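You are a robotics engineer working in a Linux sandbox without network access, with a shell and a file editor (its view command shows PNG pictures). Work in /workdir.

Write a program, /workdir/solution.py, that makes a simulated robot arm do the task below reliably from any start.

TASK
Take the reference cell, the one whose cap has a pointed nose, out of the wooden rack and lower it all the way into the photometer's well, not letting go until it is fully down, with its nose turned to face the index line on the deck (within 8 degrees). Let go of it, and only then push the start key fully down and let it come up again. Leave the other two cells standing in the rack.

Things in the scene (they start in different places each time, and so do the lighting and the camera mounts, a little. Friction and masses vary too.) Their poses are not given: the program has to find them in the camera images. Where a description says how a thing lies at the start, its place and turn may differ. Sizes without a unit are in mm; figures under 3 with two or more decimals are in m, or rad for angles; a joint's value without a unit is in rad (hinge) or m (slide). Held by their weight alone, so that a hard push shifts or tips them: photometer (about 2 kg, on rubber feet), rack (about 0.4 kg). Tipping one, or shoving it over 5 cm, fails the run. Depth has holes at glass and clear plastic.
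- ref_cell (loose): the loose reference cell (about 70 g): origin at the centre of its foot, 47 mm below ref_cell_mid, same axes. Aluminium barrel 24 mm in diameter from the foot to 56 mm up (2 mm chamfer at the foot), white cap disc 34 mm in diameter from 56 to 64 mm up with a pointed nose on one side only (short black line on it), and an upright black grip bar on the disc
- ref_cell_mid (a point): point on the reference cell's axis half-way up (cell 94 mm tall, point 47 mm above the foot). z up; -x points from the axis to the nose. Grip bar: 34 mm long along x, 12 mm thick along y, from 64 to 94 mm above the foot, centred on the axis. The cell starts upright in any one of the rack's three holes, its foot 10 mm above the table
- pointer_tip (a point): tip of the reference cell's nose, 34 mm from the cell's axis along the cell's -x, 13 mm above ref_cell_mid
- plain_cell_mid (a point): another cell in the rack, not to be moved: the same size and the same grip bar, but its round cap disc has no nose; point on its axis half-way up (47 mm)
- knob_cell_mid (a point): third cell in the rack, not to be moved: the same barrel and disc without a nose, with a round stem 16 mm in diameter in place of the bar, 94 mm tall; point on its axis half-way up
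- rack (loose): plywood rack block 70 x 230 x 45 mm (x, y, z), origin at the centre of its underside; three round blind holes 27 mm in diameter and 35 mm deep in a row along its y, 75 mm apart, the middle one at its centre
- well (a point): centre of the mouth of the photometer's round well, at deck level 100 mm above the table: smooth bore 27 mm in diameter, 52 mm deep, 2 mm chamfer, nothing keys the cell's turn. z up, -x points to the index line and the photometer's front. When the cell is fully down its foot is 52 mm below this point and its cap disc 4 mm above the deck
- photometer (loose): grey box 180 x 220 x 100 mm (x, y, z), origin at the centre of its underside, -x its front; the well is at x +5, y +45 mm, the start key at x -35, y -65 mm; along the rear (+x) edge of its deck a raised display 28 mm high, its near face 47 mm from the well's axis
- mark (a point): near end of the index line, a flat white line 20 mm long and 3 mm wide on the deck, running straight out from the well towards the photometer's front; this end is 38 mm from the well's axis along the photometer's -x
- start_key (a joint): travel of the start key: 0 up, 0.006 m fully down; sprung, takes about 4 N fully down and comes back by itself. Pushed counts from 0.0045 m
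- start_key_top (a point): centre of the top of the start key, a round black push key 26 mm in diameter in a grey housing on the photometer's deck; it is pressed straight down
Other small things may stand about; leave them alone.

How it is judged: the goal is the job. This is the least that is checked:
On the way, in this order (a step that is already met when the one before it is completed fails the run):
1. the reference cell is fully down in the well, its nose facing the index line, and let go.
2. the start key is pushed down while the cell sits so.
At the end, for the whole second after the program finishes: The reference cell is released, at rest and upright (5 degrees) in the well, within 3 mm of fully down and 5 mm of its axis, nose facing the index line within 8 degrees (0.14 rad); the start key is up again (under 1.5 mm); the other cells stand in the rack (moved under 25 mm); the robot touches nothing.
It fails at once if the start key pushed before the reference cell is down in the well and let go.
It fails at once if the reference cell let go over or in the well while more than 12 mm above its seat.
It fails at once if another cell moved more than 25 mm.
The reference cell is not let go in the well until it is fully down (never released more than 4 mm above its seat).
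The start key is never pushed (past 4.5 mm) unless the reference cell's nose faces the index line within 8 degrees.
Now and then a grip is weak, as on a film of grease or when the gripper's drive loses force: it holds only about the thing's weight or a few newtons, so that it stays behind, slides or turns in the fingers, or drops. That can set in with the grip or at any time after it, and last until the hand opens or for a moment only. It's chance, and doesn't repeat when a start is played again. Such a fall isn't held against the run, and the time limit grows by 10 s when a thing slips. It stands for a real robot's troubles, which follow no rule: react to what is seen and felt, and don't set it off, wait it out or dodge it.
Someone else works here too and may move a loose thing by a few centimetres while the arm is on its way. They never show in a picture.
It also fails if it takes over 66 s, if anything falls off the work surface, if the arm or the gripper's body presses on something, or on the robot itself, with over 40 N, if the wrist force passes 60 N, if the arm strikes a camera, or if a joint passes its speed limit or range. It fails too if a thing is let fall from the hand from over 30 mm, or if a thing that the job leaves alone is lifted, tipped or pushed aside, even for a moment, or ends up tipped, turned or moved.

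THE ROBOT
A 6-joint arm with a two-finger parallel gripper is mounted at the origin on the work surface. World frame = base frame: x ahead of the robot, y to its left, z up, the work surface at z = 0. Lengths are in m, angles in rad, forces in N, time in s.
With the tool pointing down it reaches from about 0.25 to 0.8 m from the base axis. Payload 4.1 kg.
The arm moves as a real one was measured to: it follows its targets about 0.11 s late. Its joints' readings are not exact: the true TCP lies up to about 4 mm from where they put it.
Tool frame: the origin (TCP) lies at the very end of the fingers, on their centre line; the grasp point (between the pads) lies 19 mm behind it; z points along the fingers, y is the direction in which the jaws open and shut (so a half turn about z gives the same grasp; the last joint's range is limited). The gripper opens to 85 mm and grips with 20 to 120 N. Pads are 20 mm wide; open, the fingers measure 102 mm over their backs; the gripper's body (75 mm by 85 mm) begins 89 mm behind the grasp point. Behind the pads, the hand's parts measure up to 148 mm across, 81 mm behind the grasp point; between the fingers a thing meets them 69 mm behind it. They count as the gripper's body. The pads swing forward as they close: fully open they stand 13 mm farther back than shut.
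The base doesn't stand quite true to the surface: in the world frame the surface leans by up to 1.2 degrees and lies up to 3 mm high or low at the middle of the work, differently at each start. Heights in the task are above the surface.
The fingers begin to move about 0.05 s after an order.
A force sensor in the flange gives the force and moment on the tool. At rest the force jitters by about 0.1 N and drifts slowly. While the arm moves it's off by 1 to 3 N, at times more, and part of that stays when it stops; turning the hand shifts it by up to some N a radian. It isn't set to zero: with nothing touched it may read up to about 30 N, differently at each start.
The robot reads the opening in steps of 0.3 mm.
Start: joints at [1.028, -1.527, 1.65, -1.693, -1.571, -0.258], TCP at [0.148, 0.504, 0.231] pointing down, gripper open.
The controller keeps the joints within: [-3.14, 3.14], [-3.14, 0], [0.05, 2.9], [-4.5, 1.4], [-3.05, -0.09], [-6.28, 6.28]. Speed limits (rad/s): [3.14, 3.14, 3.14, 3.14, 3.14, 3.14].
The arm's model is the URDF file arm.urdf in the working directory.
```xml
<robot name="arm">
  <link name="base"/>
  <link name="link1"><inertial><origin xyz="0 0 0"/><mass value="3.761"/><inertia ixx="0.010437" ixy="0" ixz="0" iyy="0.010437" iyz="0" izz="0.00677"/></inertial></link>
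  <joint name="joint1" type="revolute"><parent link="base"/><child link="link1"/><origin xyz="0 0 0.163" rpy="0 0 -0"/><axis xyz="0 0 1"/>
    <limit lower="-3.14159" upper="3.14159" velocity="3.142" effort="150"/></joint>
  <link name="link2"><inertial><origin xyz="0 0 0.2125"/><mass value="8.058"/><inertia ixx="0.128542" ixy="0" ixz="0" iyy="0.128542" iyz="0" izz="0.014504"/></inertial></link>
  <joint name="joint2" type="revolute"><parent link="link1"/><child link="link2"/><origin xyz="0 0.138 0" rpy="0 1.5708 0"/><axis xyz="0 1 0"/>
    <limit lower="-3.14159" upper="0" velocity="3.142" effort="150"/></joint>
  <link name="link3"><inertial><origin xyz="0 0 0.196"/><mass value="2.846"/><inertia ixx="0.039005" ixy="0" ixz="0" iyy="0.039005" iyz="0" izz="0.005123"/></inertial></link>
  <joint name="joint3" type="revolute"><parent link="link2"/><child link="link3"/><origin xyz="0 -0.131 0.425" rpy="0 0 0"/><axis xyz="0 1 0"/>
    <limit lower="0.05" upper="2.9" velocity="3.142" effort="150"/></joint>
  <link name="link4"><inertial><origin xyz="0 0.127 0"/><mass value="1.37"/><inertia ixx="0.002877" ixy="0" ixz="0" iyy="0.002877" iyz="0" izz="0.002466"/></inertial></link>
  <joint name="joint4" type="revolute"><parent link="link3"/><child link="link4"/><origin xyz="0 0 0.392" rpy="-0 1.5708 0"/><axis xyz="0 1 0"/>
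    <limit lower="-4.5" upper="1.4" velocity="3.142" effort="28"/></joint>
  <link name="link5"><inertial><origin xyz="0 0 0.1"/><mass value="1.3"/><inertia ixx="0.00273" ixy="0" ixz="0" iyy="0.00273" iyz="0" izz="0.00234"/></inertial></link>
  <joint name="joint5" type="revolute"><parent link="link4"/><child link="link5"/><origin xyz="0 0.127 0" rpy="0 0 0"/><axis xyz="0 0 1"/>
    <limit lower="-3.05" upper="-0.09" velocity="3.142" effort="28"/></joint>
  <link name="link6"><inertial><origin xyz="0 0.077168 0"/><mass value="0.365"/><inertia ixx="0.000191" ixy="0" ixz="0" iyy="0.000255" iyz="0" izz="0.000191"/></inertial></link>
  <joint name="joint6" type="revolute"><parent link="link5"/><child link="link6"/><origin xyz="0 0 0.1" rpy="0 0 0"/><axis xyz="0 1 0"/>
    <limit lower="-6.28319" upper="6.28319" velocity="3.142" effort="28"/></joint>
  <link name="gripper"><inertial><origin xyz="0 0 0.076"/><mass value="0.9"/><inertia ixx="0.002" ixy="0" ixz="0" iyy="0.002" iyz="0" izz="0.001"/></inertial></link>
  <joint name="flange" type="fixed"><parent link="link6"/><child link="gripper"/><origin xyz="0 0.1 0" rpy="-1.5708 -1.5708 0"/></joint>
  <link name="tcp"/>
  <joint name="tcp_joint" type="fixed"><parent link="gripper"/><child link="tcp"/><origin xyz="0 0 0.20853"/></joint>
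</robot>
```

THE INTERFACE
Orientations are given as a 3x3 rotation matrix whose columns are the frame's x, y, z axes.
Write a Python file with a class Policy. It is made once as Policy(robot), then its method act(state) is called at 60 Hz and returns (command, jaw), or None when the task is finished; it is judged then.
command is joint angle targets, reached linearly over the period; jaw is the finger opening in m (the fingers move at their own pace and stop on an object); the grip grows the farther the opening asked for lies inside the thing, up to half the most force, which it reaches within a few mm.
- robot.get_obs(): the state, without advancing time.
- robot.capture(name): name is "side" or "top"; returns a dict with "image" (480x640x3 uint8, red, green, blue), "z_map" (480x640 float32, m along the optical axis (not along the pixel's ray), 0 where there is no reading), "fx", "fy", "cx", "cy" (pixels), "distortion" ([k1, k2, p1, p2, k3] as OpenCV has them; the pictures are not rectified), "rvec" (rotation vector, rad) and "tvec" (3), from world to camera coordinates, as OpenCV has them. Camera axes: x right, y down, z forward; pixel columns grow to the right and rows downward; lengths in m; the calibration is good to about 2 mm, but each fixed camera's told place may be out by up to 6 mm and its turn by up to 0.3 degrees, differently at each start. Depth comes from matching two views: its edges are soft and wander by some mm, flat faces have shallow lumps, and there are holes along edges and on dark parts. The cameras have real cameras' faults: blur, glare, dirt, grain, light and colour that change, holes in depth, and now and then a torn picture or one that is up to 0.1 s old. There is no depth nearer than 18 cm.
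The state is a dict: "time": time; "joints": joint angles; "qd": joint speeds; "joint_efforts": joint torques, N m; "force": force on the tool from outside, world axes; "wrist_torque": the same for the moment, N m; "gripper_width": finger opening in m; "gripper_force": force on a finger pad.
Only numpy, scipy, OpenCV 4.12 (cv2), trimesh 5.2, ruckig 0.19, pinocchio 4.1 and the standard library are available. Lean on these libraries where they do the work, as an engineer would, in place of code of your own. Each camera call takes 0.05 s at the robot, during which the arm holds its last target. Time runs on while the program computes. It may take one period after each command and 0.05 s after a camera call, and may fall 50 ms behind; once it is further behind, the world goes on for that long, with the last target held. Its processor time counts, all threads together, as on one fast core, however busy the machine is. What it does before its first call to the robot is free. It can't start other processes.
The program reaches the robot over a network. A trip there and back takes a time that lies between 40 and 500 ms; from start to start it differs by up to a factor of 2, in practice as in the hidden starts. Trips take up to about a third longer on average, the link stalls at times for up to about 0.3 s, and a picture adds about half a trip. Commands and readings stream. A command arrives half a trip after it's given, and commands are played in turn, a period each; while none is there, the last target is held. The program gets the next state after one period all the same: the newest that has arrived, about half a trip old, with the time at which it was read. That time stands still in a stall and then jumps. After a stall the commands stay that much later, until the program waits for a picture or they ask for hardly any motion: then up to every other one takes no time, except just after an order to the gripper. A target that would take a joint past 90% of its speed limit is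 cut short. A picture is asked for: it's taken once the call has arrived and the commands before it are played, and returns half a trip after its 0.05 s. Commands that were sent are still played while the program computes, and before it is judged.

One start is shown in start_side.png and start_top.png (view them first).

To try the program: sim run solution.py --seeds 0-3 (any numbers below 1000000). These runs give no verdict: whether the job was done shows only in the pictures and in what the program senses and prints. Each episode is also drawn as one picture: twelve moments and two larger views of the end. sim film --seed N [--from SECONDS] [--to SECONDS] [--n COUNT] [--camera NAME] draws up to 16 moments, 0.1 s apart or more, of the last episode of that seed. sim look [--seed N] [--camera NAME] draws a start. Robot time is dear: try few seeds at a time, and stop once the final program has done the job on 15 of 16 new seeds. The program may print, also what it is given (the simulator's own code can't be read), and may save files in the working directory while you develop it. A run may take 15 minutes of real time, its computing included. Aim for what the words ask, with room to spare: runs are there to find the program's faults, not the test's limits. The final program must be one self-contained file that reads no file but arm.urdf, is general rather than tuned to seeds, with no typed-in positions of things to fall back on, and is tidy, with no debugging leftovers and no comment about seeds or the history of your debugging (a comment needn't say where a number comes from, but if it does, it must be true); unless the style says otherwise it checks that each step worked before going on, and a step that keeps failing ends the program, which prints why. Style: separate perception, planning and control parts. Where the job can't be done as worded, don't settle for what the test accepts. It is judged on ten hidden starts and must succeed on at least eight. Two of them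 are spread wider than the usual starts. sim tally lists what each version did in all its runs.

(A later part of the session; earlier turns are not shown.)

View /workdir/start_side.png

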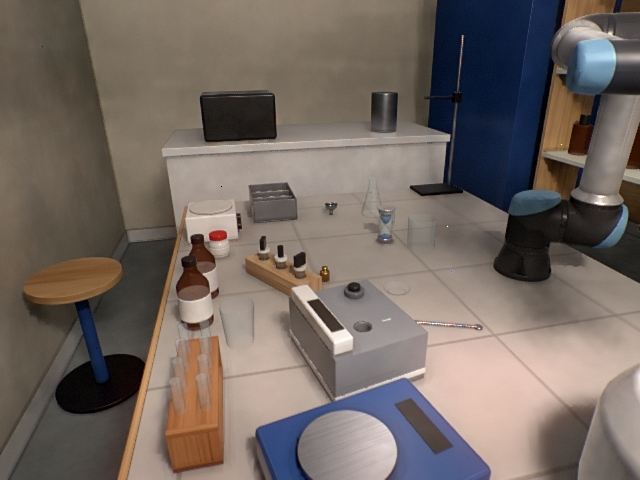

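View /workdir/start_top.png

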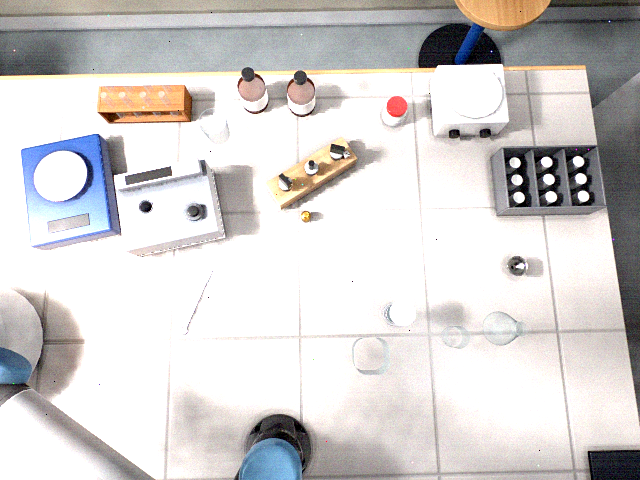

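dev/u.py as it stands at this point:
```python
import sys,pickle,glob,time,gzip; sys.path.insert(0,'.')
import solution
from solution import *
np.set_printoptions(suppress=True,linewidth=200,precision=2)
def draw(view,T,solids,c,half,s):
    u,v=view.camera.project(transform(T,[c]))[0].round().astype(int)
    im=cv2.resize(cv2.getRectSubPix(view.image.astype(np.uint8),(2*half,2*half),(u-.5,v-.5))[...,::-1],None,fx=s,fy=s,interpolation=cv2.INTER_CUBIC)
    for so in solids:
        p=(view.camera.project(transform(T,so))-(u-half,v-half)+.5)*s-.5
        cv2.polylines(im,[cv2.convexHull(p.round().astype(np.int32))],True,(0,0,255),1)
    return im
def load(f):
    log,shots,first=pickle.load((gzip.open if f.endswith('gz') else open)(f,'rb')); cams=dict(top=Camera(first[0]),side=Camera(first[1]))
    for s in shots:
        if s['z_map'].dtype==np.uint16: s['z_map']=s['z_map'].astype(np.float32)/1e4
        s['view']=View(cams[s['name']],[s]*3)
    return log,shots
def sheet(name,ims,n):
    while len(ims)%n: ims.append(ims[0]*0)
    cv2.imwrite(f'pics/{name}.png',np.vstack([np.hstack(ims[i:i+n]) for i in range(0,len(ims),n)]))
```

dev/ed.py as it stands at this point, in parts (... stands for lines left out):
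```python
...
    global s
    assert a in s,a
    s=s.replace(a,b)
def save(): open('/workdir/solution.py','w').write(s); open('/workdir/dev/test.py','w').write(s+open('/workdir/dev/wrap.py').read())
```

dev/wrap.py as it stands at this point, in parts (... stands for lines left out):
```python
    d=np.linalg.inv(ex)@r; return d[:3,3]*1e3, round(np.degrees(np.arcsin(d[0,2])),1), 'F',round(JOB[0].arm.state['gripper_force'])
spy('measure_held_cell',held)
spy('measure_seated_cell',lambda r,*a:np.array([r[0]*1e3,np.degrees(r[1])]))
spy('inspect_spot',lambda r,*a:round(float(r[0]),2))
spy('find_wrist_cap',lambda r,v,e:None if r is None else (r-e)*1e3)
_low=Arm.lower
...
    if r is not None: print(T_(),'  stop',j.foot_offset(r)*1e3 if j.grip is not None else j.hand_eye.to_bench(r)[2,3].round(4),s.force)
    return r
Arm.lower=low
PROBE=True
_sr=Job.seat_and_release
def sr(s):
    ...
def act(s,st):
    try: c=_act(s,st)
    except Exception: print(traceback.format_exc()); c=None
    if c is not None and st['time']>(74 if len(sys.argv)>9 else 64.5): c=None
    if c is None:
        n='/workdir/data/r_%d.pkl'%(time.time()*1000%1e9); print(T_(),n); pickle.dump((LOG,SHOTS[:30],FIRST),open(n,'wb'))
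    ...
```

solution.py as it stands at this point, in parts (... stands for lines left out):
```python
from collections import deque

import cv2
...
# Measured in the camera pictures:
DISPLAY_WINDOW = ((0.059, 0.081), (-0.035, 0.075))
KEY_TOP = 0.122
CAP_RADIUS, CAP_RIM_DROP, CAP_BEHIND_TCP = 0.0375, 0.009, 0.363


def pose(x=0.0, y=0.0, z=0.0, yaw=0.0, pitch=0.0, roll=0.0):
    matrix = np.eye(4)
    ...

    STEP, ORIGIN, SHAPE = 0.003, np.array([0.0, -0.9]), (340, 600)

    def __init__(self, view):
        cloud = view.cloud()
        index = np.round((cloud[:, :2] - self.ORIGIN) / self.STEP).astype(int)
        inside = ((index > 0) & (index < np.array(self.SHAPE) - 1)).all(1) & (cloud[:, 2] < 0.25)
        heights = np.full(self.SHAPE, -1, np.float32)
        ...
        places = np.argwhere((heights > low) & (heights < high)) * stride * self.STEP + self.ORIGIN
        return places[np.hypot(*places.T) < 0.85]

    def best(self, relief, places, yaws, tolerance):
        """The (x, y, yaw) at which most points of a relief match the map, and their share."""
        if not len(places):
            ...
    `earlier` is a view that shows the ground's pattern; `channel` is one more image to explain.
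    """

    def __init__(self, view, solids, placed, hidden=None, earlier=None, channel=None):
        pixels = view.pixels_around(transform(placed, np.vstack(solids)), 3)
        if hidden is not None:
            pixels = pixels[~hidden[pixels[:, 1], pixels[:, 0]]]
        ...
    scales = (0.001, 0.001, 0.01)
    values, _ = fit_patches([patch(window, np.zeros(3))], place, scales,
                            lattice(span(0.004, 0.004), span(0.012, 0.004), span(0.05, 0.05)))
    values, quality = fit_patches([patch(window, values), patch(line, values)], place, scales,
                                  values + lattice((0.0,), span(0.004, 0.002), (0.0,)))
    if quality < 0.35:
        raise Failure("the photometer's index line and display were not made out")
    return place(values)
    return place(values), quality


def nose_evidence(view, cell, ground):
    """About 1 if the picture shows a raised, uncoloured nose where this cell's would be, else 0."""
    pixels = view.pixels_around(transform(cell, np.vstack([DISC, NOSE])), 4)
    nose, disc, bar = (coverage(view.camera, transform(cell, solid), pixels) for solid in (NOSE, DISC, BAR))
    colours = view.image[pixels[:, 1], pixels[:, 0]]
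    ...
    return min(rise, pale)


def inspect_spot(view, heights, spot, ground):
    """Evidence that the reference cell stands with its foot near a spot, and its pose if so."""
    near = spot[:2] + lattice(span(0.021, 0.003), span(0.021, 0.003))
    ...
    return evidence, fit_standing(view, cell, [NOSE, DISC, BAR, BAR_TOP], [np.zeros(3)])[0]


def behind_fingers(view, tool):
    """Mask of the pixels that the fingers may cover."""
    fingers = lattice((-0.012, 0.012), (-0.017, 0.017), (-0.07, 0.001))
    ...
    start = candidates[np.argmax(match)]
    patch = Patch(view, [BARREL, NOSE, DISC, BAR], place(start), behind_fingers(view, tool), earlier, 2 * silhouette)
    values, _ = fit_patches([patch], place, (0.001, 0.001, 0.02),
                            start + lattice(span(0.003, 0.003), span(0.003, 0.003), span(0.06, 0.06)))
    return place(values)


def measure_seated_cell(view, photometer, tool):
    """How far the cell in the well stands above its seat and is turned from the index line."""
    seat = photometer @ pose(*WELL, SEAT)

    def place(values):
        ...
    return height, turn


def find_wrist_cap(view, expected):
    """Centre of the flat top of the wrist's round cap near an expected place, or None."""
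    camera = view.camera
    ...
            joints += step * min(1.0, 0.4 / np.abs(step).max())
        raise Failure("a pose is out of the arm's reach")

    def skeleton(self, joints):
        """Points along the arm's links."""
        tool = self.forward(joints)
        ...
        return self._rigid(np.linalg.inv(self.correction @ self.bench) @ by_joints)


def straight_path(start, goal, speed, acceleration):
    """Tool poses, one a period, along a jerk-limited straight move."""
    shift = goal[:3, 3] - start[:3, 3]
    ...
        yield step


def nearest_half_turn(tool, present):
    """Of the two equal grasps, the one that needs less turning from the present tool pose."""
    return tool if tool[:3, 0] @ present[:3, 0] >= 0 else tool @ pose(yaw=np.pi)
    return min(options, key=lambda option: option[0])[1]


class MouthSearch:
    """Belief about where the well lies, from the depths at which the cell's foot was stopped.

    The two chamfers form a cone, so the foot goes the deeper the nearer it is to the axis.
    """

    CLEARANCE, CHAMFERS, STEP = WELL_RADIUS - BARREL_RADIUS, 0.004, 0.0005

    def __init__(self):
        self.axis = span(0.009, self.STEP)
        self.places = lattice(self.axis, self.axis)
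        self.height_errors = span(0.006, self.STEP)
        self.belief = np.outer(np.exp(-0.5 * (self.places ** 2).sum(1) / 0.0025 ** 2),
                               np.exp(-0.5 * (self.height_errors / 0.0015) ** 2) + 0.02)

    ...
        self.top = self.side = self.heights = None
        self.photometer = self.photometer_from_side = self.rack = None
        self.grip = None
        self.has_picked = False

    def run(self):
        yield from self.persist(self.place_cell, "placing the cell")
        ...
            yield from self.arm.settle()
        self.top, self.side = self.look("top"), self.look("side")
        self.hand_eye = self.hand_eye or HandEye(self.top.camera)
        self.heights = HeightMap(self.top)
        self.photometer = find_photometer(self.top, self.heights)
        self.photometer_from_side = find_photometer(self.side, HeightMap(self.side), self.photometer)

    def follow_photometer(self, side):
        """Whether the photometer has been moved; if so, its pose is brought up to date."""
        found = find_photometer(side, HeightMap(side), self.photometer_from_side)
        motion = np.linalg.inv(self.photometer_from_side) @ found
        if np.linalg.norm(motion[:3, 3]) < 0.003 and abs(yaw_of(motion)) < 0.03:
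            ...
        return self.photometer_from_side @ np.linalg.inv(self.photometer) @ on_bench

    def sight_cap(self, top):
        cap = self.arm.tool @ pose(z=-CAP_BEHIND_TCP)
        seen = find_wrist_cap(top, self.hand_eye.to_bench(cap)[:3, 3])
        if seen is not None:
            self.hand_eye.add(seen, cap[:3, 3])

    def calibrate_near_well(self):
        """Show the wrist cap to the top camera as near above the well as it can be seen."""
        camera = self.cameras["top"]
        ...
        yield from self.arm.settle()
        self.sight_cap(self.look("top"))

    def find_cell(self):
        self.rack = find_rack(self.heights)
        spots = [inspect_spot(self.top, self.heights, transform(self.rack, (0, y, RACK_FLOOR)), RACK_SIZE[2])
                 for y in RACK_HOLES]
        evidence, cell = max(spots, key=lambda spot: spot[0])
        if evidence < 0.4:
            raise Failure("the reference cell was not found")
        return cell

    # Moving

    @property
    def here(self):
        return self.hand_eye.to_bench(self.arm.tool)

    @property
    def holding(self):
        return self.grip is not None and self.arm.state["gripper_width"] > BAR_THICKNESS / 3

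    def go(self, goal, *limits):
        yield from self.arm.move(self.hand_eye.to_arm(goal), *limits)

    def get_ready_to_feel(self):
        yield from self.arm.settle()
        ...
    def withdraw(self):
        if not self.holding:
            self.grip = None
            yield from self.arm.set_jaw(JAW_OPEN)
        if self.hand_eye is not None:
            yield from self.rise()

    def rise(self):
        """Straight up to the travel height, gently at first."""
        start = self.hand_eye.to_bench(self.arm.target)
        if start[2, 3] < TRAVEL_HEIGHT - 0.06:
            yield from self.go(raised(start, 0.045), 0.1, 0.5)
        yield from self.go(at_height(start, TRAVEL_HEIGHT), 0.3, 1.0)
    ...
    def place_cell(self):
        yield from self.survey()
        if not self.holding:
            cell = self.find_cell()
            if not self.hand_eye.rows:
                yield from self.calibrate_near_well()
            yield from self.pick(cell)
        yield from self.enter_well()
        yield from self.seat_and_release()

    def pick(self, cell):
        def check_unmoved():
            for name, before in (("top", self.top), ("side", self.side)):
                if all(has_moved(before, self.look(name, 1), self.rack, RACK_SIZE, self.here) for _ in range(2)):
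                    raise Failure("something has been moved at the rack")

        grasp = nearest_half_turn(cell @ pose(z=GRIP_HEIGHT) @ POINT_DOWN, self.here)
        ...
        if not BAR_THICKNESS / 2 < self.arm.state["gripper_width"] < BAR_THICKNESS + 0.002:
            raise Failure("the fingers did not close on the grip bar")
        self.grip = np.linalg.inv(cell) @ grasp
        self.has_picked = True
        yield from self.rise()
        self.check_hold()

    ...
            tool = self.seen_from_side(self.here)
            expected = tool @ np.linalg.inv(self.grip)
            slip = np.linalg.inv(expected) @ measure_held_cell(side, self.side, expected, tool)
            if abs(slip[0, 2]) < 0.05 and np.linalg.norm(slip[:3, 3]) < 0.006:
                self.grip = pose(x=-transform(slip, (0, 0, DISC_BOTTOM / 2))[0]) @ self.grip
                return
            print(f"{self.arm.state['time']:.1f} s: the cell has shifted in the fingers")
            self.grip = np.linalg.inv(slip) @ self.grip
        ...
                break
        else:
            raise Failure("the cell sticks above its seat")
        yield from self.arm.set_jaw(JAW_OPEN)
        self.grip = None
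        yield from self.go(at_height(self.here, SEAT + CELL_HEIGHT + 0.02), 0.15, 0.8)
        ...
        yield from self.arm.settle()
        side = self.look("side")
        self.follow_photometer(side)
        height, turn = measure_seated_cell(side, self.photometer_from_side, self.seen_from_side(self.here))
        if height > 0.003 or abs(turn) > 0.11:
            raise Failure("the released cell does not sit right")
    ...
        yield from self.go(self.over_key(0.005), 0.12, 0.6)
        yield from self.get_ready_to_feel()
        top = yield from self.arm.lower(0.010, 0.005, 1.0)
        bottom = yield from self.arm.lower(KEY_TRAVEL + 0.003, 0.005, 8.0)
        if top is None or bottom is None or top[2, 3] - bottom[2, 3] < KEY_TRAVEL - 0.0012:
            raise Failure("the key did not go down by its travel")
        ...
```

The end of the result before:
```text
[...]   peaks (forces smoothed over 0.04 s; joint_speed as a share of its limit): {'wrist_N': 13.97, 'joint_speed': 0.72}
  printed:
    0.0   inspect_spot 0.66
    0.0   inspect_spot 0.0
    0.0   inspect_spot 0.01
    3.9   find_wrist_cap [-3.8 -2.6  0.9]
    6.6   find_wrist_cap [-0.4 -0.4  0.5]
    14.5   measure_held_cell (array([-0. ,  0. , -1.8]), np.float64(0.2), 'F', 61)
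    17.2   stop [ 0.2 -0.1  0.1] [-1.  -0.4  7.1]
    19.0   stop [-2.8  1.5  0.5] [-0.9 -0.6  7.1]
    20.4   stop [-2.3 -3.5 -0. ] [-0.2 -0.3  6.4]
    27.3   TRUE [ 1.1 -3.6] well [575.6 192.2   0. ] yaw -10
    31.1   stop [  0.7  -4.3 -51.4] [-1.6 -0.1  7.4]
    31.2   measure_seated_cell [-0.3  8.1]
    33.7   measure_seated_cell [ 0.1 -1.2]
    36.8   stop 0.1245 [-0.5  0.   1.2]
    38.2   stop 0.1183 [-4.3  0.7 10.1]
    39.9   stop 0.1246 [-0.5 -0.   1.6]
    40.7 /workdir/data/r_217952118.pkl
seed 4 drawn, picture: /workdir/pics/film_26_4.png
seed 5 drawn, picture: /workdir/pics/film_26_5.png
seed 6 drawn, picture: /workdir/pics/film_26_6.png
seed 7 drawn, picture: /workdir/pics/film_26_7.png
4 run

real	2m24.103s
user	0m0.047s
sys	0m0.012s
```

```bash
cd /workdir; cat > dev/t9.py <<'E'
from u import *
D={'217950613':(1.4,.9,-3.8),'217939216':(2.7,.9,-2.2),'217960460':(.6,0,-3.5),'217952118':(0,1.1,-3.6),'217687977':(4.8,.9,-2.)}
A=[];b=[];ims=[]
for k,(mx,tx,ty) in D.items():
    log,shots=load(f'data/r_{k}.pkl'); cam=shots[0]['view'].camera
    p=[s for s in shots if s['by'] in('pick','<genexpr>','check_unmoved')][-1]; w=[s for s in shots if s['by']=='line_up'][0]
    C=p['here']@np.linalg.inv(w['grip']); P=w['P']
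    def basis(s):
        q=s['state']['joints'][0]; u=s['here'][:2,3]-cam.position[:2]
        return np.array([[np.cos(q),np.sin(q)],[-np.sin(q),np.cos(q)],u/np.linalg.norm(u),[1,0],[0,1]])
    A+=[basis(w)@P[:2,0]-basis(p)@C[:2,0], basis(w)@P[:2,1]]; b+=[mx-tx,-ty]
    print(k,np.degrees([yaw_of(C),yaw_of(P)]),C[:2,3])
    for s in shots:
        if s['by']=='seat_and_release' and len(ims)<12: ims.append(draw(s['view'],s['PS']@pose(*WELL,SEAT),[NOSE,DISC,BAR]+[transform(np.linalg.inv(s['P']@pose(*WELL,SEAT))@s['here'],lattice((-0.012, 0.012), (-0.017, 0.017), (-0.07, 0.001)))],(0,0,.07),22,8))
A=np.array(A);b=np.array(b)
for c in ([0,1],[2],[3,4],[1],[4],[0,1,2],[1,2],[2,3,4]):
    w=np.linalg.lstsq(A[:,c],b,rcond=None)[0]; print(c,w,A[:,c]@w-b)
sheet('z',ims,4)
E
python dev/t9.py
```

View /workdir/pics/z.png

```text
217950613 [ -4.78 -15.09] [ 0.51 -0.14]
217939216 [-51.32  -8.76] [ 0.44 -0.27]
217960460 [51.15 -4.49] [ 0.53 -0.15]
217952118 [-34.61  -9.56] [ 0.45 -0.21]
217687977 [-94.5  -14.55] [ 0.62 -0.24]
[0, 1] [4.13 1.87] [-1.77 -0.65 -2.37  0.81  0.55 -0.84  0.3  -0.74 -0.68  0.78]
[2] [3.3] [-1.93 -1.08 -2.92  0.29 -0.58 -0.67 -0.2  -0.96 -3.32  0.81]
[3, 4] [2.62 2.02] [-0.94 -1.17  0.42  0.19 -1.36 -1.28  2.34 -1.18  0.34  0.61]
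[1] [2.22] [-2.15 -1.71 -2.27 -0.08 -3.23 -1.32  0.28 -1.45 -2.47  0.16]
[4] [2.66] [-0.97 -1.23 -0.13  0.43 -2.88 -0.85  2.17 -0.97 -1.91  0.58]
[0, 1, 2] [ 5.36  2.98 -1.9 ] [-1.73 -0.77 -2.01  0.8   0.23 -1.13  0.61 -0.87  0.29  0.53]
[1, 2] [0.49 2.72] [-2.04 -1.1  -2.83  0.32 -1.17 -0.7  -0.15 -0.95 -3.1   0.79]
[2, 3, 4] [1.84 2.92 0.89] [-1.55 -0.67 -0.81  0.51 -0.27 -0.81  1.21 -0.77  0.14  1.16]
```

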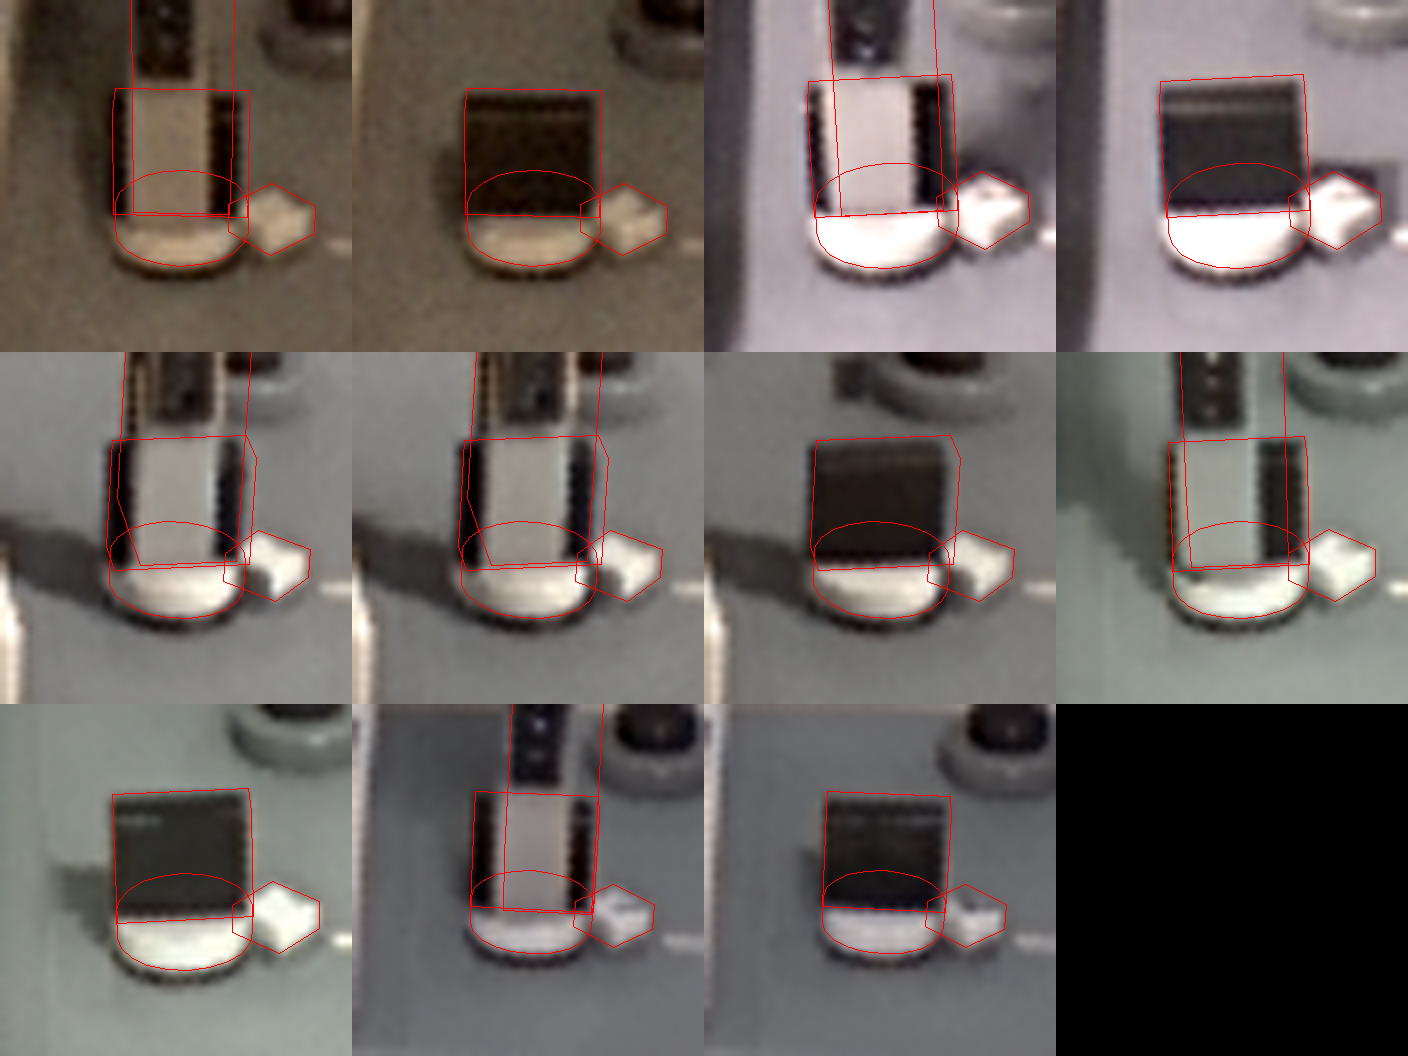

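```bash
cd /workdir; python - <<'E'
exec(open('dev/ed.py').read())
rep("CAP_RADIUS, CAP_RIM_DROP, CAP_BEHIND_TCP = 0.0375, 0.009, 0.363",
"CAP_RADIUS, CAP_RIM_DROP, CAP_BEHIND_TCP = 0.0375, 0.009, 0.363\n# The cap's apparent centre in the frame of joint 5, matched to where the well's walls were felt:\nCAP_CENTRE = (0.0022, -0.0545, 0.0967)")
rep("WELL_RADIUS - BARREL_RADIUS, 0.004, 0.0005","WELL_RADIUS - BARREL_RADIUS, 0.003, 0.0005")
rep("/ 0.0025 ** 2","/ 0.002 ** 2")
rep('''    def __init__(self, view):
        cloud = view.cloud()
''','''    def __init__(self, cloud):
''')
rep("HeightMap(self.top)","HeightMap(self.top.cloud())");rep("HeightMap(self.side)","HeightMap(self.side.cloud())");rep("HeightMap(side)","HeightMap(side.cloud())")
rep('''    def best(self''','''    def new_things(self, before):
        """Places and heights of each cell-sized lump that an earlier map lacks, largest first."""
        ground = cv2.dilate(np.maximum(before.heights, 0), np.ones((3, 3)))
        new = (self.heights > ground + 0.014) & (self.heights < DECK + CELL_HEIGHT + 0.01)
        new = cv2.morphologyEx(new.astype(np.uint8), cv2.MORPH_CLOSE, np.ones((3, 3)))
        _, labels, stats, _ = cv2.connectedComponentsWithStats(cv2.morphologyEx(new, cv2.MORPH_OPEN, np.ones((3, 3))))
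        areas = stats[:, cv2.CC_STAT_AREA] * self.STEP ** 2
        for label in np.argsort(-areas):
            if 0.0005 < areas[label] < 0.005:
                yield np.argwhere(labels == label) * self.STEP + self.ORIGIN

    def obstacles(self):
        """A copy in which wide holes in the depth, such as glassware leaves, count as tall."""
        solid = copy.copy(self)
        holes = cv2.morphologyEx((self.heights < -0.5).astype(np.uint8), cv2.MORPH_OPEN, np.ones((13, 13)))
        solid.heights = np.where(holes, 0.15, np.maximum(cv2.medianBlur(self.heights, 3), 0)).astype(np.float32)
        return solid

    def best(self''')
rep('"""Places and heights of each','"""The places covered by each')
rep("from collections import deque","import copy\nfrom collections import deque")
rep('''    values, quality = fit_patches([patch(window, values), patch(line, values)], place, scales,
                                  values + lattice((0.0,), span(0.004, 0.002), (0.0,)))
''','''    patches = [patch(window, values)]
    with suppress(Failure):             # the cell may hide the line
        patches.append(patch(line, values))
    values, quality = fit_patches(patches, place, scales, values + lattice((0.0,), span(0.004, 0.002), (0.0,)))
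''')
rep("import copy\nfrom collections import deque","import copy\nfrom collections import deque\nfrom contextlib import suppress")
between("def inspect_spot","def behind_fingers",'''def standing_near(heights, spot):
    """Rough pose of whatever cell stands with its foot near a spot, or None."""
    near = spot[:2] + lattice(span(0.021, 0.003), span(0.021, 0.003))
    tall = near[heights.at(*near.T) > spot[2] + DISC_TOP - 0.006]
    return pose(*tall.mean(0), spot[2]) if len(tall) >= 15 else None


def any_turn(until):
    return lattice(span(0.003, 0.003), span(0.003, 0.003), np.arange(0, until, np.pi / 9))


def inspect_hole(view, heights, spot):
    """Evidence that it is the reference cell that stands in a hole of the rack, and its pose if so."""
    rough = standing_near(heights, spot)
    if rough is None:
        return 0.0, None
    cell, with_bar = fit_standing(view, rough, [DISC, BAR, BAR_TOP], any_turn(np.pi))
    _, with_stem = fit_standing(view, rough, [DISC, STEM, STEM[1::2]],
                                lattice(span(0.006, 0.002), span(0.006, 0.002), (0.0,)))
    if with_bar < with_stem + 0.07 or np.linalg.norm(cell[:3, 3] - rough[:3, 3]) > 0.008:
        return 0.0, None
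    evidence, cell = max(((nose_evidence(view, end), end) for end in (cell, cell @ pose(yaw=np.pi))),
                         key=lambda item: item[0])
    return evidence, fit_standing(view, cell, [NOSE, DISC, BAR, BAR_TOP], [np.zeros(3)])[0]


def fit_lying(view, places, ground):
    """Pose of a cell that lies on its foot and cap and covers some places, and the fit's quality."""
    centre = places.mean(0)
    along = np.linalg.svd(places - centre, full_matrices=False)[2][0]
    slope = (DISC_RADIUS - BARREL_RADIUS) / DISC_BOTTOM
    middle = pose(*centre, ground + BARREL_RADIUS + slope * CELL_HEIGHT / 2, np.arctan2(along[1], along[0]))

    def place(values):
        return (middle @ pose(values[0], values[1], yaw=values[2]) @ pose(pitch=np.pi / 2 - slope)
                @ pose(z=-CELL_HEIGHT / 2, yaw=values[3]))

    relief = 6 * np.nan_to_num(np.clip((view.points[..., 2] - ground) / 0.025, 0, 1), nan=0.7)
    solids = [BARREL, NOSE, DISC, BAR]
    fits = []
    for turn in (0.0, np.pi):
        patch = Patch(view, solids, place((0, 0, turn, 0)), channel=relief, margin=8)
        fits.append(fit_patches([patch], place, (0.001, 0.001, 0.02, 0.1),
                                lattice(span(0.012, 0.006), span(0.004, 0.004), turn + span(0.15, 0.15),
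                                        (-1.3, 1.3, np.pi))))
    values, quality = max(fits, key=lambda fit: fit[1])
    return place(values), quality


def find_stray_cell(view, heights, before):
    """Pose of the cell where it has come to stand or lie since an earlier height map."""
    for places in heights.new_things(before):
        below = np.median(before.at(*places.T))
        ground = min((0.0, RACK_SIZE[2], DECK), key=lambda level: abs(level - below))
        rough = standing_near(heights, np.r_[places.mean(0), ground])
        if rough is None:
            cell, quality = fit_lying(view, places, ground)
        else:
            cell, quality = fit_standing(view, rough, [BARREL, NOSE, DISC, BAR, BAR_TOP], any_turn(2 * np.pi))
        if quality > 0.4:
            return cell
    raise Failure("the dropped cell was not found")


''')
rep("hidden=None, earlier=None, channel=None):\n        pixels = view.pixels_around(transform(placed, np.vstack(solids)), 3)","hidden=None, earlier=None, channel=None, margin=3):\n        pixels = view.pixels_around(transform(placed, np.vstack(solids)), margin)")
rep('''def nose_evidence(view, cell, ground):
    """About 1 if the picture shows a raised, uncoloured nose where this cell's would be, else 0."""
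''','''def nose_evidence(view, cell):
    """About 1 if a raised, uncoloured nose shows over the wood where this cell's would be, else 0."""
    ground = RACK_SIZE[2]
''')
rep('''span(0.06, 0.06)))
    return place(values)
''','''span(0.06, 0.06)))
    cell = place(values)
    x, y, z = transform(np.linalg.inv(cell), view.points[in_plane]).T
    at_nose = (np.abs(z - (DISC_BOTTOM + DISC_TOP) / 2) < 0.008) & (np.abs(y) < 0.012) & (np.abs(x) < 0.04)
    backwards = np.sum(at_nose & (x > NOSE_CENTRE)) > 8 + 3 * np.sum(at_nose & (x < -NOSE_CENTRE))
    return cell @ pose(yaw=np.pi * backwards)
''')
between("def measure_seated_cell","def find_wrist_cap",'''def measure_seated_cell(view, photometer, tool=None):
    """How far the cell in the well is above its seat and, unless `tool` grips it, how it is turned."""
    seat = photometer @ pose(*WELL, SEAT)

    def place(values):
        return seat @ pose(x=values[0], z=values[1], yaw=values[2] if tool is None else 0.0)

    patch = Patch(view, [NOSE, DISC, BAR], seat, None if tool is None else behind_fingers(view, tool))
    values, quality = fit_patches([patch], place, (0.001, 0.001, 0.04),
                                  lattice((0.0,), np.arange(0, 0.02, 0.002), span(0.3, 0.15)))
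    if quality < 0.4:
        raise Failure("the cell was not seen in the well")
    return values[1], wrap(yaw_of(place(values)) - yaw_of(seat))


''')
rep("(side, self.photometer_from_side, self.seen_from_side(self.here))","(side, self.photometer_from_side)")
rep('''    def skeleton(self''','''    def cap(self, joints):
        self.forward(joints)
        return transform(self.data.oMi[5].homogeneous, CAP_CENTRE)

    def skeleton(self''')
between("        cap = self.arm.tool @","    def calibrate_near",'''        cap = self.kinematics.cap(self.arm.state["joints"])
        seen = find_wrist_cap(top, self.hand_eye.to_bench(pose(*cap))[:3, 3])
        if seen is not None:
            self.hand_eye.add(seen, cap)

''')
between("def straight_path","def nearest_half",'''def between(start, goal, share):
    """The pose part of the way along the straight move between two poses."""
    step = pose(*(start[:3, 3] + share * (goal[:3, 3] - start[:3, 3])))
    step[:3, :3] = pin.exp3(share * pin.log3(goal[:3, :3] @ start[:3, :3].T)) @ start[:3, :3]
    return step


def straight_path(start, goal, speed, acceleration):
    """Tool poses, one a period, along a jerk-limited straight move. A radian counts as 0.25 m."""
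    turn = np.linalg.norm(pin.log3(goal[:3, :3] @ start[:3, :3].T))
    length = max(np.linalg.norm(goal[:3, 3] - start[:3, 3]), 0.25 * turn, 1e-6)
    limits = ruckig.InputParameter(1)
    limits.target_position = [length]
    limits.max_velocity, limits.max_acceleration, limits.max_jerk = [speed], [acceleration], [8 * acceleration]
    profile = ruckig.Trajectory(1)
    ruckig.Ruckig(1).calculate(limits, profile)
    for tick in range(1, int(profile.duration / PERIOD) + 2):
        yield between(start, goal, profile.at_time(min(tick * PERIOD, profile.duration))[0][0] / length)


''')
rep("class MouthSearch",'''class RightingPlanner:
    """Plans how to stand a lying cell up: grip its barrel aslant, swing the hand over, set it down."""

    JAW = 0.044
    BARREL_GRIP = 0.026                 # from the foot
    HAND = np.vstack([
        lattice((-0.01, 0.01), (-0.031, -0.022, 0.022, 0.031), (-0.045, -0.03, -0.015)),
        lattice(span(0.02, 0.02), span(0.06, 0.015), (-0.095, -0.075, -0.055)),
        ring(0.046, np.arange(-0.23, -0.10, 0.02), count=12)])

    def __init__(self, kinematics, hand_eye, heights):
        self.kinematics, self.hand_eye, self.obstacles = kinematics, hand_eye, heights.obstacles()

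    def plan(self, cell, photometer, joints):
        """The tool poses at which to grip the cell and at which it stands."""
        axis = cell[:3, 2]
        level = pose(*cell[:3, 3], np.arctan2(axis[1], axis[0]), np.arccos(axis[2]))
        stands = [pose(*spot, turn) for spot in self._free_spots(cell, photometer)
                  for turn in yaw_of(level @ pose(pitch=-np.pi / 2)) + span(np.pi / 2, np.pi / 6)]
        options = []
        for lean, half_turn in lattice(np.radians((45, 55, 65, 75)), (0.0, np.pi)):
            grip = pose(z=self.BARREL_GRIP, pitch=-lean) @ POINT_DOWN @ pose(z=0.006, yaw=half_turn)
            grasp = level @ grip
            at_grasp = self._clear(grasp) and self._reach(joints, grasp)
            if at_grasp is None or at_grasp is False:
                continue
            options += [(np.abs(at_grasp - joints).max() + 2 * lean + 3 * np.linalg.norm((stand - cell)[:3, 3])
                         + np.linalg.norm(pin.log3(stand[:3, :3].T @ level[:3, :3])), at_grasp, grasp, stand @ grip)
                        for stand in stands if self._clear(stand @ grip, 0.01)]
        for _, at_grasp, grasp, release in sorted(options, key=lambda option: option[0])[:150]:
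            if self._reach(at_grasp, release) is not None:
                return grasp, release
        raise Failure("there is no room to stand the cell up")

    def _free_spots(self, cell, photometer):
        """Level places on the deck or the bench with room for the cell and a hand from above."""
        on_deck = transform(photometer, [(-0.06, -0.005, DECK), (0.0, -0.012, DECK)])
        on_bench = cell[:3, 3] * (1, 1, 0) + lattice(span(0.18, 0.045), span(0.18, 0.045), (0.0,))
        for spot in np.vstack([on_deck, on_bench]):
            level = self.obstacles.at(*(spot + np.vstack([ring(0.01, (0,)), ring(0.022, (0,))]))[:, :2].T)
            around = self.obstacles.at(*(spot + np.vstack([ring(0.04, (0,)), ring(0.06, (0,))]))[:, :2].T)
            if np.abs(level - spot[2]).max() < 0.006 and around.max() < spot[2] + 0.05:
                yield spot

    def _clear(self, tool, margin=0.0):
        x, y, z = transform(tool, self.HAND).T
        return bool((z > self.obstacles.at(x, y) + margin).all())

    def _reach(self, joints, goal):
        """Joints at a goal approached from above, or None if the arm cannot get there safely."""
        start = at_height(self.hand_eye.to_bench(self.kinematics.forward(joints)), TRAVEL_HEIGHT)
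        path = [between(start, at_height(goal, TRAVEL_HEIGHT), share) for share in np.linspace(0, 1, 6)]
        for tool in path + [goal]:
            try:
                joints = self.kinematics.inverse(self.hand_eye.to_arm(tool), joints)
            except Failure:
                return None
            links = self.kinematics.skeleton(joints)
            x, y, z = links[20:-10].T
            gap = np.linalg.norm(links[-10:, None] - np.vstack([links[:10], links[20:30]]), axis=2).min()
            if (gap < 0.115 or np.sin(-joints[4]) < 0.45 or not 0.5 < joints[2] < 2.6
                    or (z < self.obstacles.at(x, y) + 0.08).any()):
                return None
        return joints


class MouthSearch''')
rep('''            at_grasp = self._clear(grasp) and self._reach(joints, grasp)
            if at_grasp is None or at_grasp is False:''','''            at_grasp = self._reach(joints, grasp) if self._clear(grasp) else None
            if at_grasp is None:''')
rep("        self.has_picked = False\n","        self.before_pick = None\n")
rep("        self.has_picked = True\n","        self.before_pick = self.before_pick or (self.top.cloud(), self.photometer)\n")
between("    def find_cell","    # Moving",'''    def find_cell(self):
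        """The reference cell's pose, and the pose and size of what it rests in or on."""
        self.rack = find_rack(self.heights)
        if self.before_pick is not None:
            rough = standing_near(self.heights, transform(self.photometer, (*WELL, SEAT)))
            if rough is not None and self.heights.at(*rough[:2, 3:]) > DISPLAY_TOP:
                cell, _ = fit_standing(self.top, self.photometer @ pose(*WELL, SEAT), [NOSE, DISC, BAR, BAR_TOP],
                                       any_turn(2 * np.pi))
                return cell, (self.photometer, PHOTOMETER_SIZE)
        holes = [transform(self.rack, (0, y, RACK_FLOOR)) for y in RACK_HOLES]
        evidence, cell = max((inspect_hole(self.top, self.heights, hole) for hole in holes), key=lambda item: item[0])
        if self.before_pick is None or all(standing_near(self.heights, hole) is not None for hole in holes):
            if evidence < 0.35:
                raise Failure("the reference cell was not made out in the rack")
            return cell, (self.rack, RACK_SIZE)
        cloud, photometer = self.before_pick
        local = transform(np.linalg.inv(photometer), cloud)
        on_photometer = (np.abs(local[:, :2]) < np.array(PHOTOMETER_SIZE[:2]) / 2 + 0.01).all(1)
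        before = HeightMap(np.where(on_photometer[:, None], transform(self.photometer, local), cloud))
        return find_stray_cell(self.top, self.heights, before), (self.photometer, PHOTOMETER_SIZE)

''')
rep("yield from self.arm.set_jaw(JAW_OPEN)\n        if self.hand_eye",'yield from self.arm.set_jaw(max(JAW_OPEN, self.arm.jaw, self.arm.state["gripper_width"] + 0.01))\n        if self.hand_eye')
between("            cell = self.find_cell()","        yield from self.enter_well",'''            cell, support = self.find_cell()
            if cell[2, 2] < 0.5:
                yield from self.stand_up(cell)
                yield from self.survey()
                cell, support = self.find_cell()
                if cell[2, 2] < 0.5:
                    raise Failure("the cell did not stay standing")
            if not self.hand_eye.rows:
                yield from self.calibrate_near_well()
            yield from self.pick(cell, support)
''')
rep("    def pick(self, cell):",'''    def stand_up(self, cell):
        planner = RightingPlanner(self.kinematics, self.hand_eye, self.heights)
        grasp, release = planner.plan(cell, self.photometer, self.arm.joints)
        self.arm.jaw = planner.JAW
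        yield from self.go(at_height(grasp, TRAVEL_HEIGHT), 0.3)
        yield from self.go(raised(grasp, 0.024), 0.25)
        yield from self.get_ready_to_feel()
        stop = yield from self.arm.lower(0.024, 0.014, 4.0)
        if stop is not None:
            if self.here[2, 3] > grasp[2, 3] + 0.005:
                raise Failure("the fingers met something beside the lying cell")
            yield from self.arm.move(raised(stop, 0.002))
        yield from self.arm.set_jaw(0.0)
        yield from self.check_barrel_held()
        yield from self.go(at_height(grasp, TRAVEL_HEIGHT), 0.3, 0.8)
        yield from self.go(at_height(release, TRAVEL_HEIGHT), 0.25)
        yield from self.go(raised(release, 0.012), 0.25, 0.8)
        yield from self.get_ready_to_feel()
        yield from self.check_barrel_held()
        yield from self.arm.lower(0.024, 0.01, 3.0)
        yield from self.arm.set_jaw(planner.JAW + 0.01)
        yield from self.go(self.here @ pose(z=-0.08), 0.2)
        upright = pose(*self.here[:2, 3], TRAVEL_HEIGHT + 0.02, yaw_of(self.here)) @ POINT_DOWN
        yield from self.go(at_height(self.here, upright[2, 3]))
        yield from self.go(upright, 0.3)

    def check_barrel_held(self):
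        if abs(self.arm.state["gripper_width"] - 2 * BARREL_RADIUS) > 0.007:
            raise Failure("the barrel is not between the fingers")

    def pick(self, cell, support):''')
s=s.replace("yield from self.check_barrel_held()","self.check_barrel_held()")
rep("self.look(name, 1), self.rack, RACK_SIZE, self.here)","self.look(name, 1), *support, self.here)")
rep("something has been moved at the rack","something has been moved near the cell")
rep('''            if abs(slip[0, 2]) < 0.05 and np.linalg.norm(slip[:3, 3]) < 0.006:
                self.grip = pose(x=-transform(slip, (0, 0, DISC_BOTTOM / 2))[0]) @ self.grip
                return''','''            if slip[0, 0] > np.cos(0.05) and np.linalg.norm(slip[:3, 3]) < 0.008:
                self.grip = pose(x=-transform(slip, (0, 0, DISC_BOTTOM / 2))[0], z=-slip[2, 3]) @ self.grip
                return''')
rep("self.arm.lower(KEY_TRAVEL + 0.003, 0.005, 8.0)","self.arm.lower(KEY_TRAVEL + 0.008, 0.005, 8.0)")
rep('''    def rise(self):
        """Straight up to the travel height, gently at first."""
        start = self.hand_eye.to_bench(self.arm.target)
''','''    def rise(self):
        """Straight up to the travel height, gently at first."""
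        start = self.hand_eye.to_bench(self.arm.target)
''')
rep('''        if self.hand_eye is not None:
            yield from self.rise()
''','''        if self.hand_eye is not None:
            yield from self.rise()
''')
w=open('dev/wrap.py').read()
w=w.replace("spy('inspect_spot'","spy('fit_lying',lambda r,*a:(r[0][:3,3]*1e3,r[0][:3,2],round(r[1],2)))\nspy('inspect_hole'")
w=w.replace("PROBE=True","PROBE=False").replace("(74 if len(sys.argv)>9 else 64.5)","64.5")
open('dev/wrap.py','w').write(w)
save()
E
cat > dev/drop.py <<'E'

# forced drops: open the fingers for a moment at a chosen share of the carry
DROP=dict(t=None,n=0,done=False)
_act2=Policy.act
def act2(s,st):
    c=_act2(s,st)
    if c is None or not JOB or DROP['done']: return c
    j=JOB[0]
    if j.grip is not None and j.here[2,3]>TRAVEL_HEIGHT-.004:
        well=transform(j.photometer,(*WELL,0))[:2]; d=np.linalg.norm(j.here[:2,3]-well)
        if 'd' not in DROP: DROP['d']=DIST[int(j.photometer[0,3]*1e2)%len(DIST)]
        if DROP['t'] is None and d<DROP['d']: DROP['t']=st['time']; print(T_(),'DROP at',round(d,3))
    if DROP['t'] is not None:
        DROP['n']+=1
        if DROP['n']>20: DROP['done']=True
        return c[0],0.02
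    return c
Policy.act=act2
E
(cat dev/test.py dev/drop.py; echo "DIST=[.001,.05,.3,.15]") > dev/testdrop.py; time sim run dev/testdrop.py --seeds 8-11
```

```text
seed 8: ran (48.05 s, 4.07 s of it while the program computed)
  peaks (forces smoothed over 0.04 s; joint_speed as a share of its limit): {'wrist_N': 12.5, 'joint_speed': 0.8}; upsets: ['photometer was moved 16 mm at 21.9 s']
  printed:
    0.0   inspect_hole 0.73
    0.0   inspect_hole 0.0
    0.0   inspect_hole -0.05
    3.9   find_wrist_cap [ 4.8 -3.   5. ]
    6.9   find_wrist_cap [-2.  -0.6 -0.4]
    13.9 DROP at 0.294
    14.9 s: placing the cell: the cell has slipped out of the fingers
    16.7   inspect_hole 0.0
    16.7   inspect_hole 0.0
    16.7   inspect_hole -0.05
    16.7   fit_lying (array([440.3,   9.6,  12. ]), array([ 0.6, -0.8,  0.1]), np.float64(0.66))
    30.6   stop 0.0251 [-0.2 -4.5  7.1]
    34.6   inspect_hole 0.0
    34.6   inspect_hole 0.0
    34.6   inspect_hole -0.05
    38.4   find_wrist_cap None
    43.5 s: placing the cell: the fingers did not close on the grip bar
    45.6 s: placing the cell: a pose is out of the arm's reach
    46.0 s: placing the cell: a pose is out of the arm's reach
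    46.3 s: placing the cell: a pose is out of the arm's reach
    Giving up: placing the cell failed 5 times
    46.7 /workdir/data/r_218395597.pkl
seed 9: stopped at 22.00 s: the force at the wrist passed 60 N (22.0 s, 3.36 s of it while the program computed)
  peaks (forces smoothed over 0.04 s; joint_speed as a share of its limit): {'wrist_N': 92.2, 'joint_speed': 0.47}
  printed:
    0.0   inspect_hole 0.0
    0.0   inspect_hole -0.07
    0.0   inspect_hole 0.77
    4.5   find_wrist_cap [11.6  5.2  0.4]
    7.5   find_wrist_cap [-0.6  0.2  0.9]
    15.1 DROP at 0.049
    15.5 s: placing the cell: the cell was not seen between the fingers
    17.9   inspect_hole 0.0
    17.9   inspect_hole -0.4
    17.9   inspect_hole 0.0
    17.9   fit_lying (array([617.6, 208.3, 112. ]), array([ 0.1, -1. ,  0.1]), np.float64(0.25))
seed 10: ran (28.54 s, 6.47 s of it while the program computed)
  peaks (forces smoothed over 0.04 s; joint_speed as a share of its limit): {'wrist_N': 4.0, 'joint_speed': 0.63}
  printed:
    0.0   inspect_hole 0.72
    0.0   inspect_hole 0.0
    0.0   inspect_hole -0.04
    3.9   find_wrist_cap [ 5.8 -1.6 -0.1]
    7.2   find_wrist_cap [-2.6 -0.8 -1.3]
    14.9 DROP at 0.049
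    15.3 s: placing the cell: the cell was not seen between the fingers
    17.4   inspect_hole 0.0
    17.4   inspect_hole 0.0
    17.4   inspect_hole -0.04
    17.4   fit_lying (array([534. , 187.8, 112. ]), array([-0.2, -1. ,  0.1]), np.float64(0.3))
    17.4   fit_lying (array([307.9, 376.8,  12. ]), array([ 0.4, -0.9,  0.1]), np.float64(0.42))
    17.4 s: placing the cell: there is no room to stand the cell up
    20.8   inspect_hole 0.0
    20.8   inspect_hole 0.0
    20.8   inspect_hole -0.04
    20.8   fit_lying (array([534.3, 188. , 112. ]), array([-0.2, -1. ,  0.1]), np.float64(0.26))
    20.8 s: placing the cell: the dropped cell was not found
    22.9   inspect_hole 0.0
    22.9   inspect_hole 0.0
    22.9   inspect_hole -0.11
    22.9   fit_lying (array([534.9, 187.8, 112. ]), array([-0.2, -1. ,  0.1]), np.float64(0.27))
    22.9 s: placing the cell: the dropped cell was not found
    25.2   inspect_hole 0.0
    25.2   inspect_hole 0.0
    25.2   inspect_hole -0.06
    25.2   fit_lying (array([534.5, 187.9, 112. ]), array([-0.2, -1. ,  0.1]), np.float64(0.26))
    25.2 s: placing the cell: the dropped cell was not found
    Giving up: placing the cell failed 5 times
    27.2 /workdir/data/r_218384523.pkl
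seed 11: ran (30.37 s, 2.83 s of it while the program computed)
  peaks (forces smoothed over 0.04 s; joint_speed as a share of its limit): {'wrist_N': 3.46, 'joint_speed': 0.68}
  printed:
    0.0 s: placing the cell: the photometer's index line and display were not made out
    4.3 s: placing the cell: the photometer's index line and display were not made out
    8.0   inspect_hole 0.0
    8.0   inspect_hole 0.1
    8.0   inspect_hole 0.62
    11.2   find_wrist_cap None
    14.3   find_wrist_cap [-2.8  0.2  2.9]
    22.4 DROP at 0.05
    22.9 s: placing the cell: the cell was not seen between the fingers
    25.1 s: placing the cell: the photometer's index line and display were not made out
    26.7   inspect_hole 0.0
    26.7   inspect_hole 0.01
    26.7   inspect_hole 0.0
    26.7 s: placing the cell: the dropped cell was not found
    Giving up: placing the cell failed 5 times
    29.0 /workdir/data/r_218370879.pkl
seed 8 drawn, picture: /workdir/pics/film_30_8.png
seed 9 drawn, picture: /workdir/pics/film_30_9.png
seed 10 drawn, picture: /workdir/pics/film_30_10.png
seed 11 drawn, picture: /workdir/pics/film_30_11.png
4 run

real	2m37.761s
user	0m0.052s
sys	0m0.007s
```

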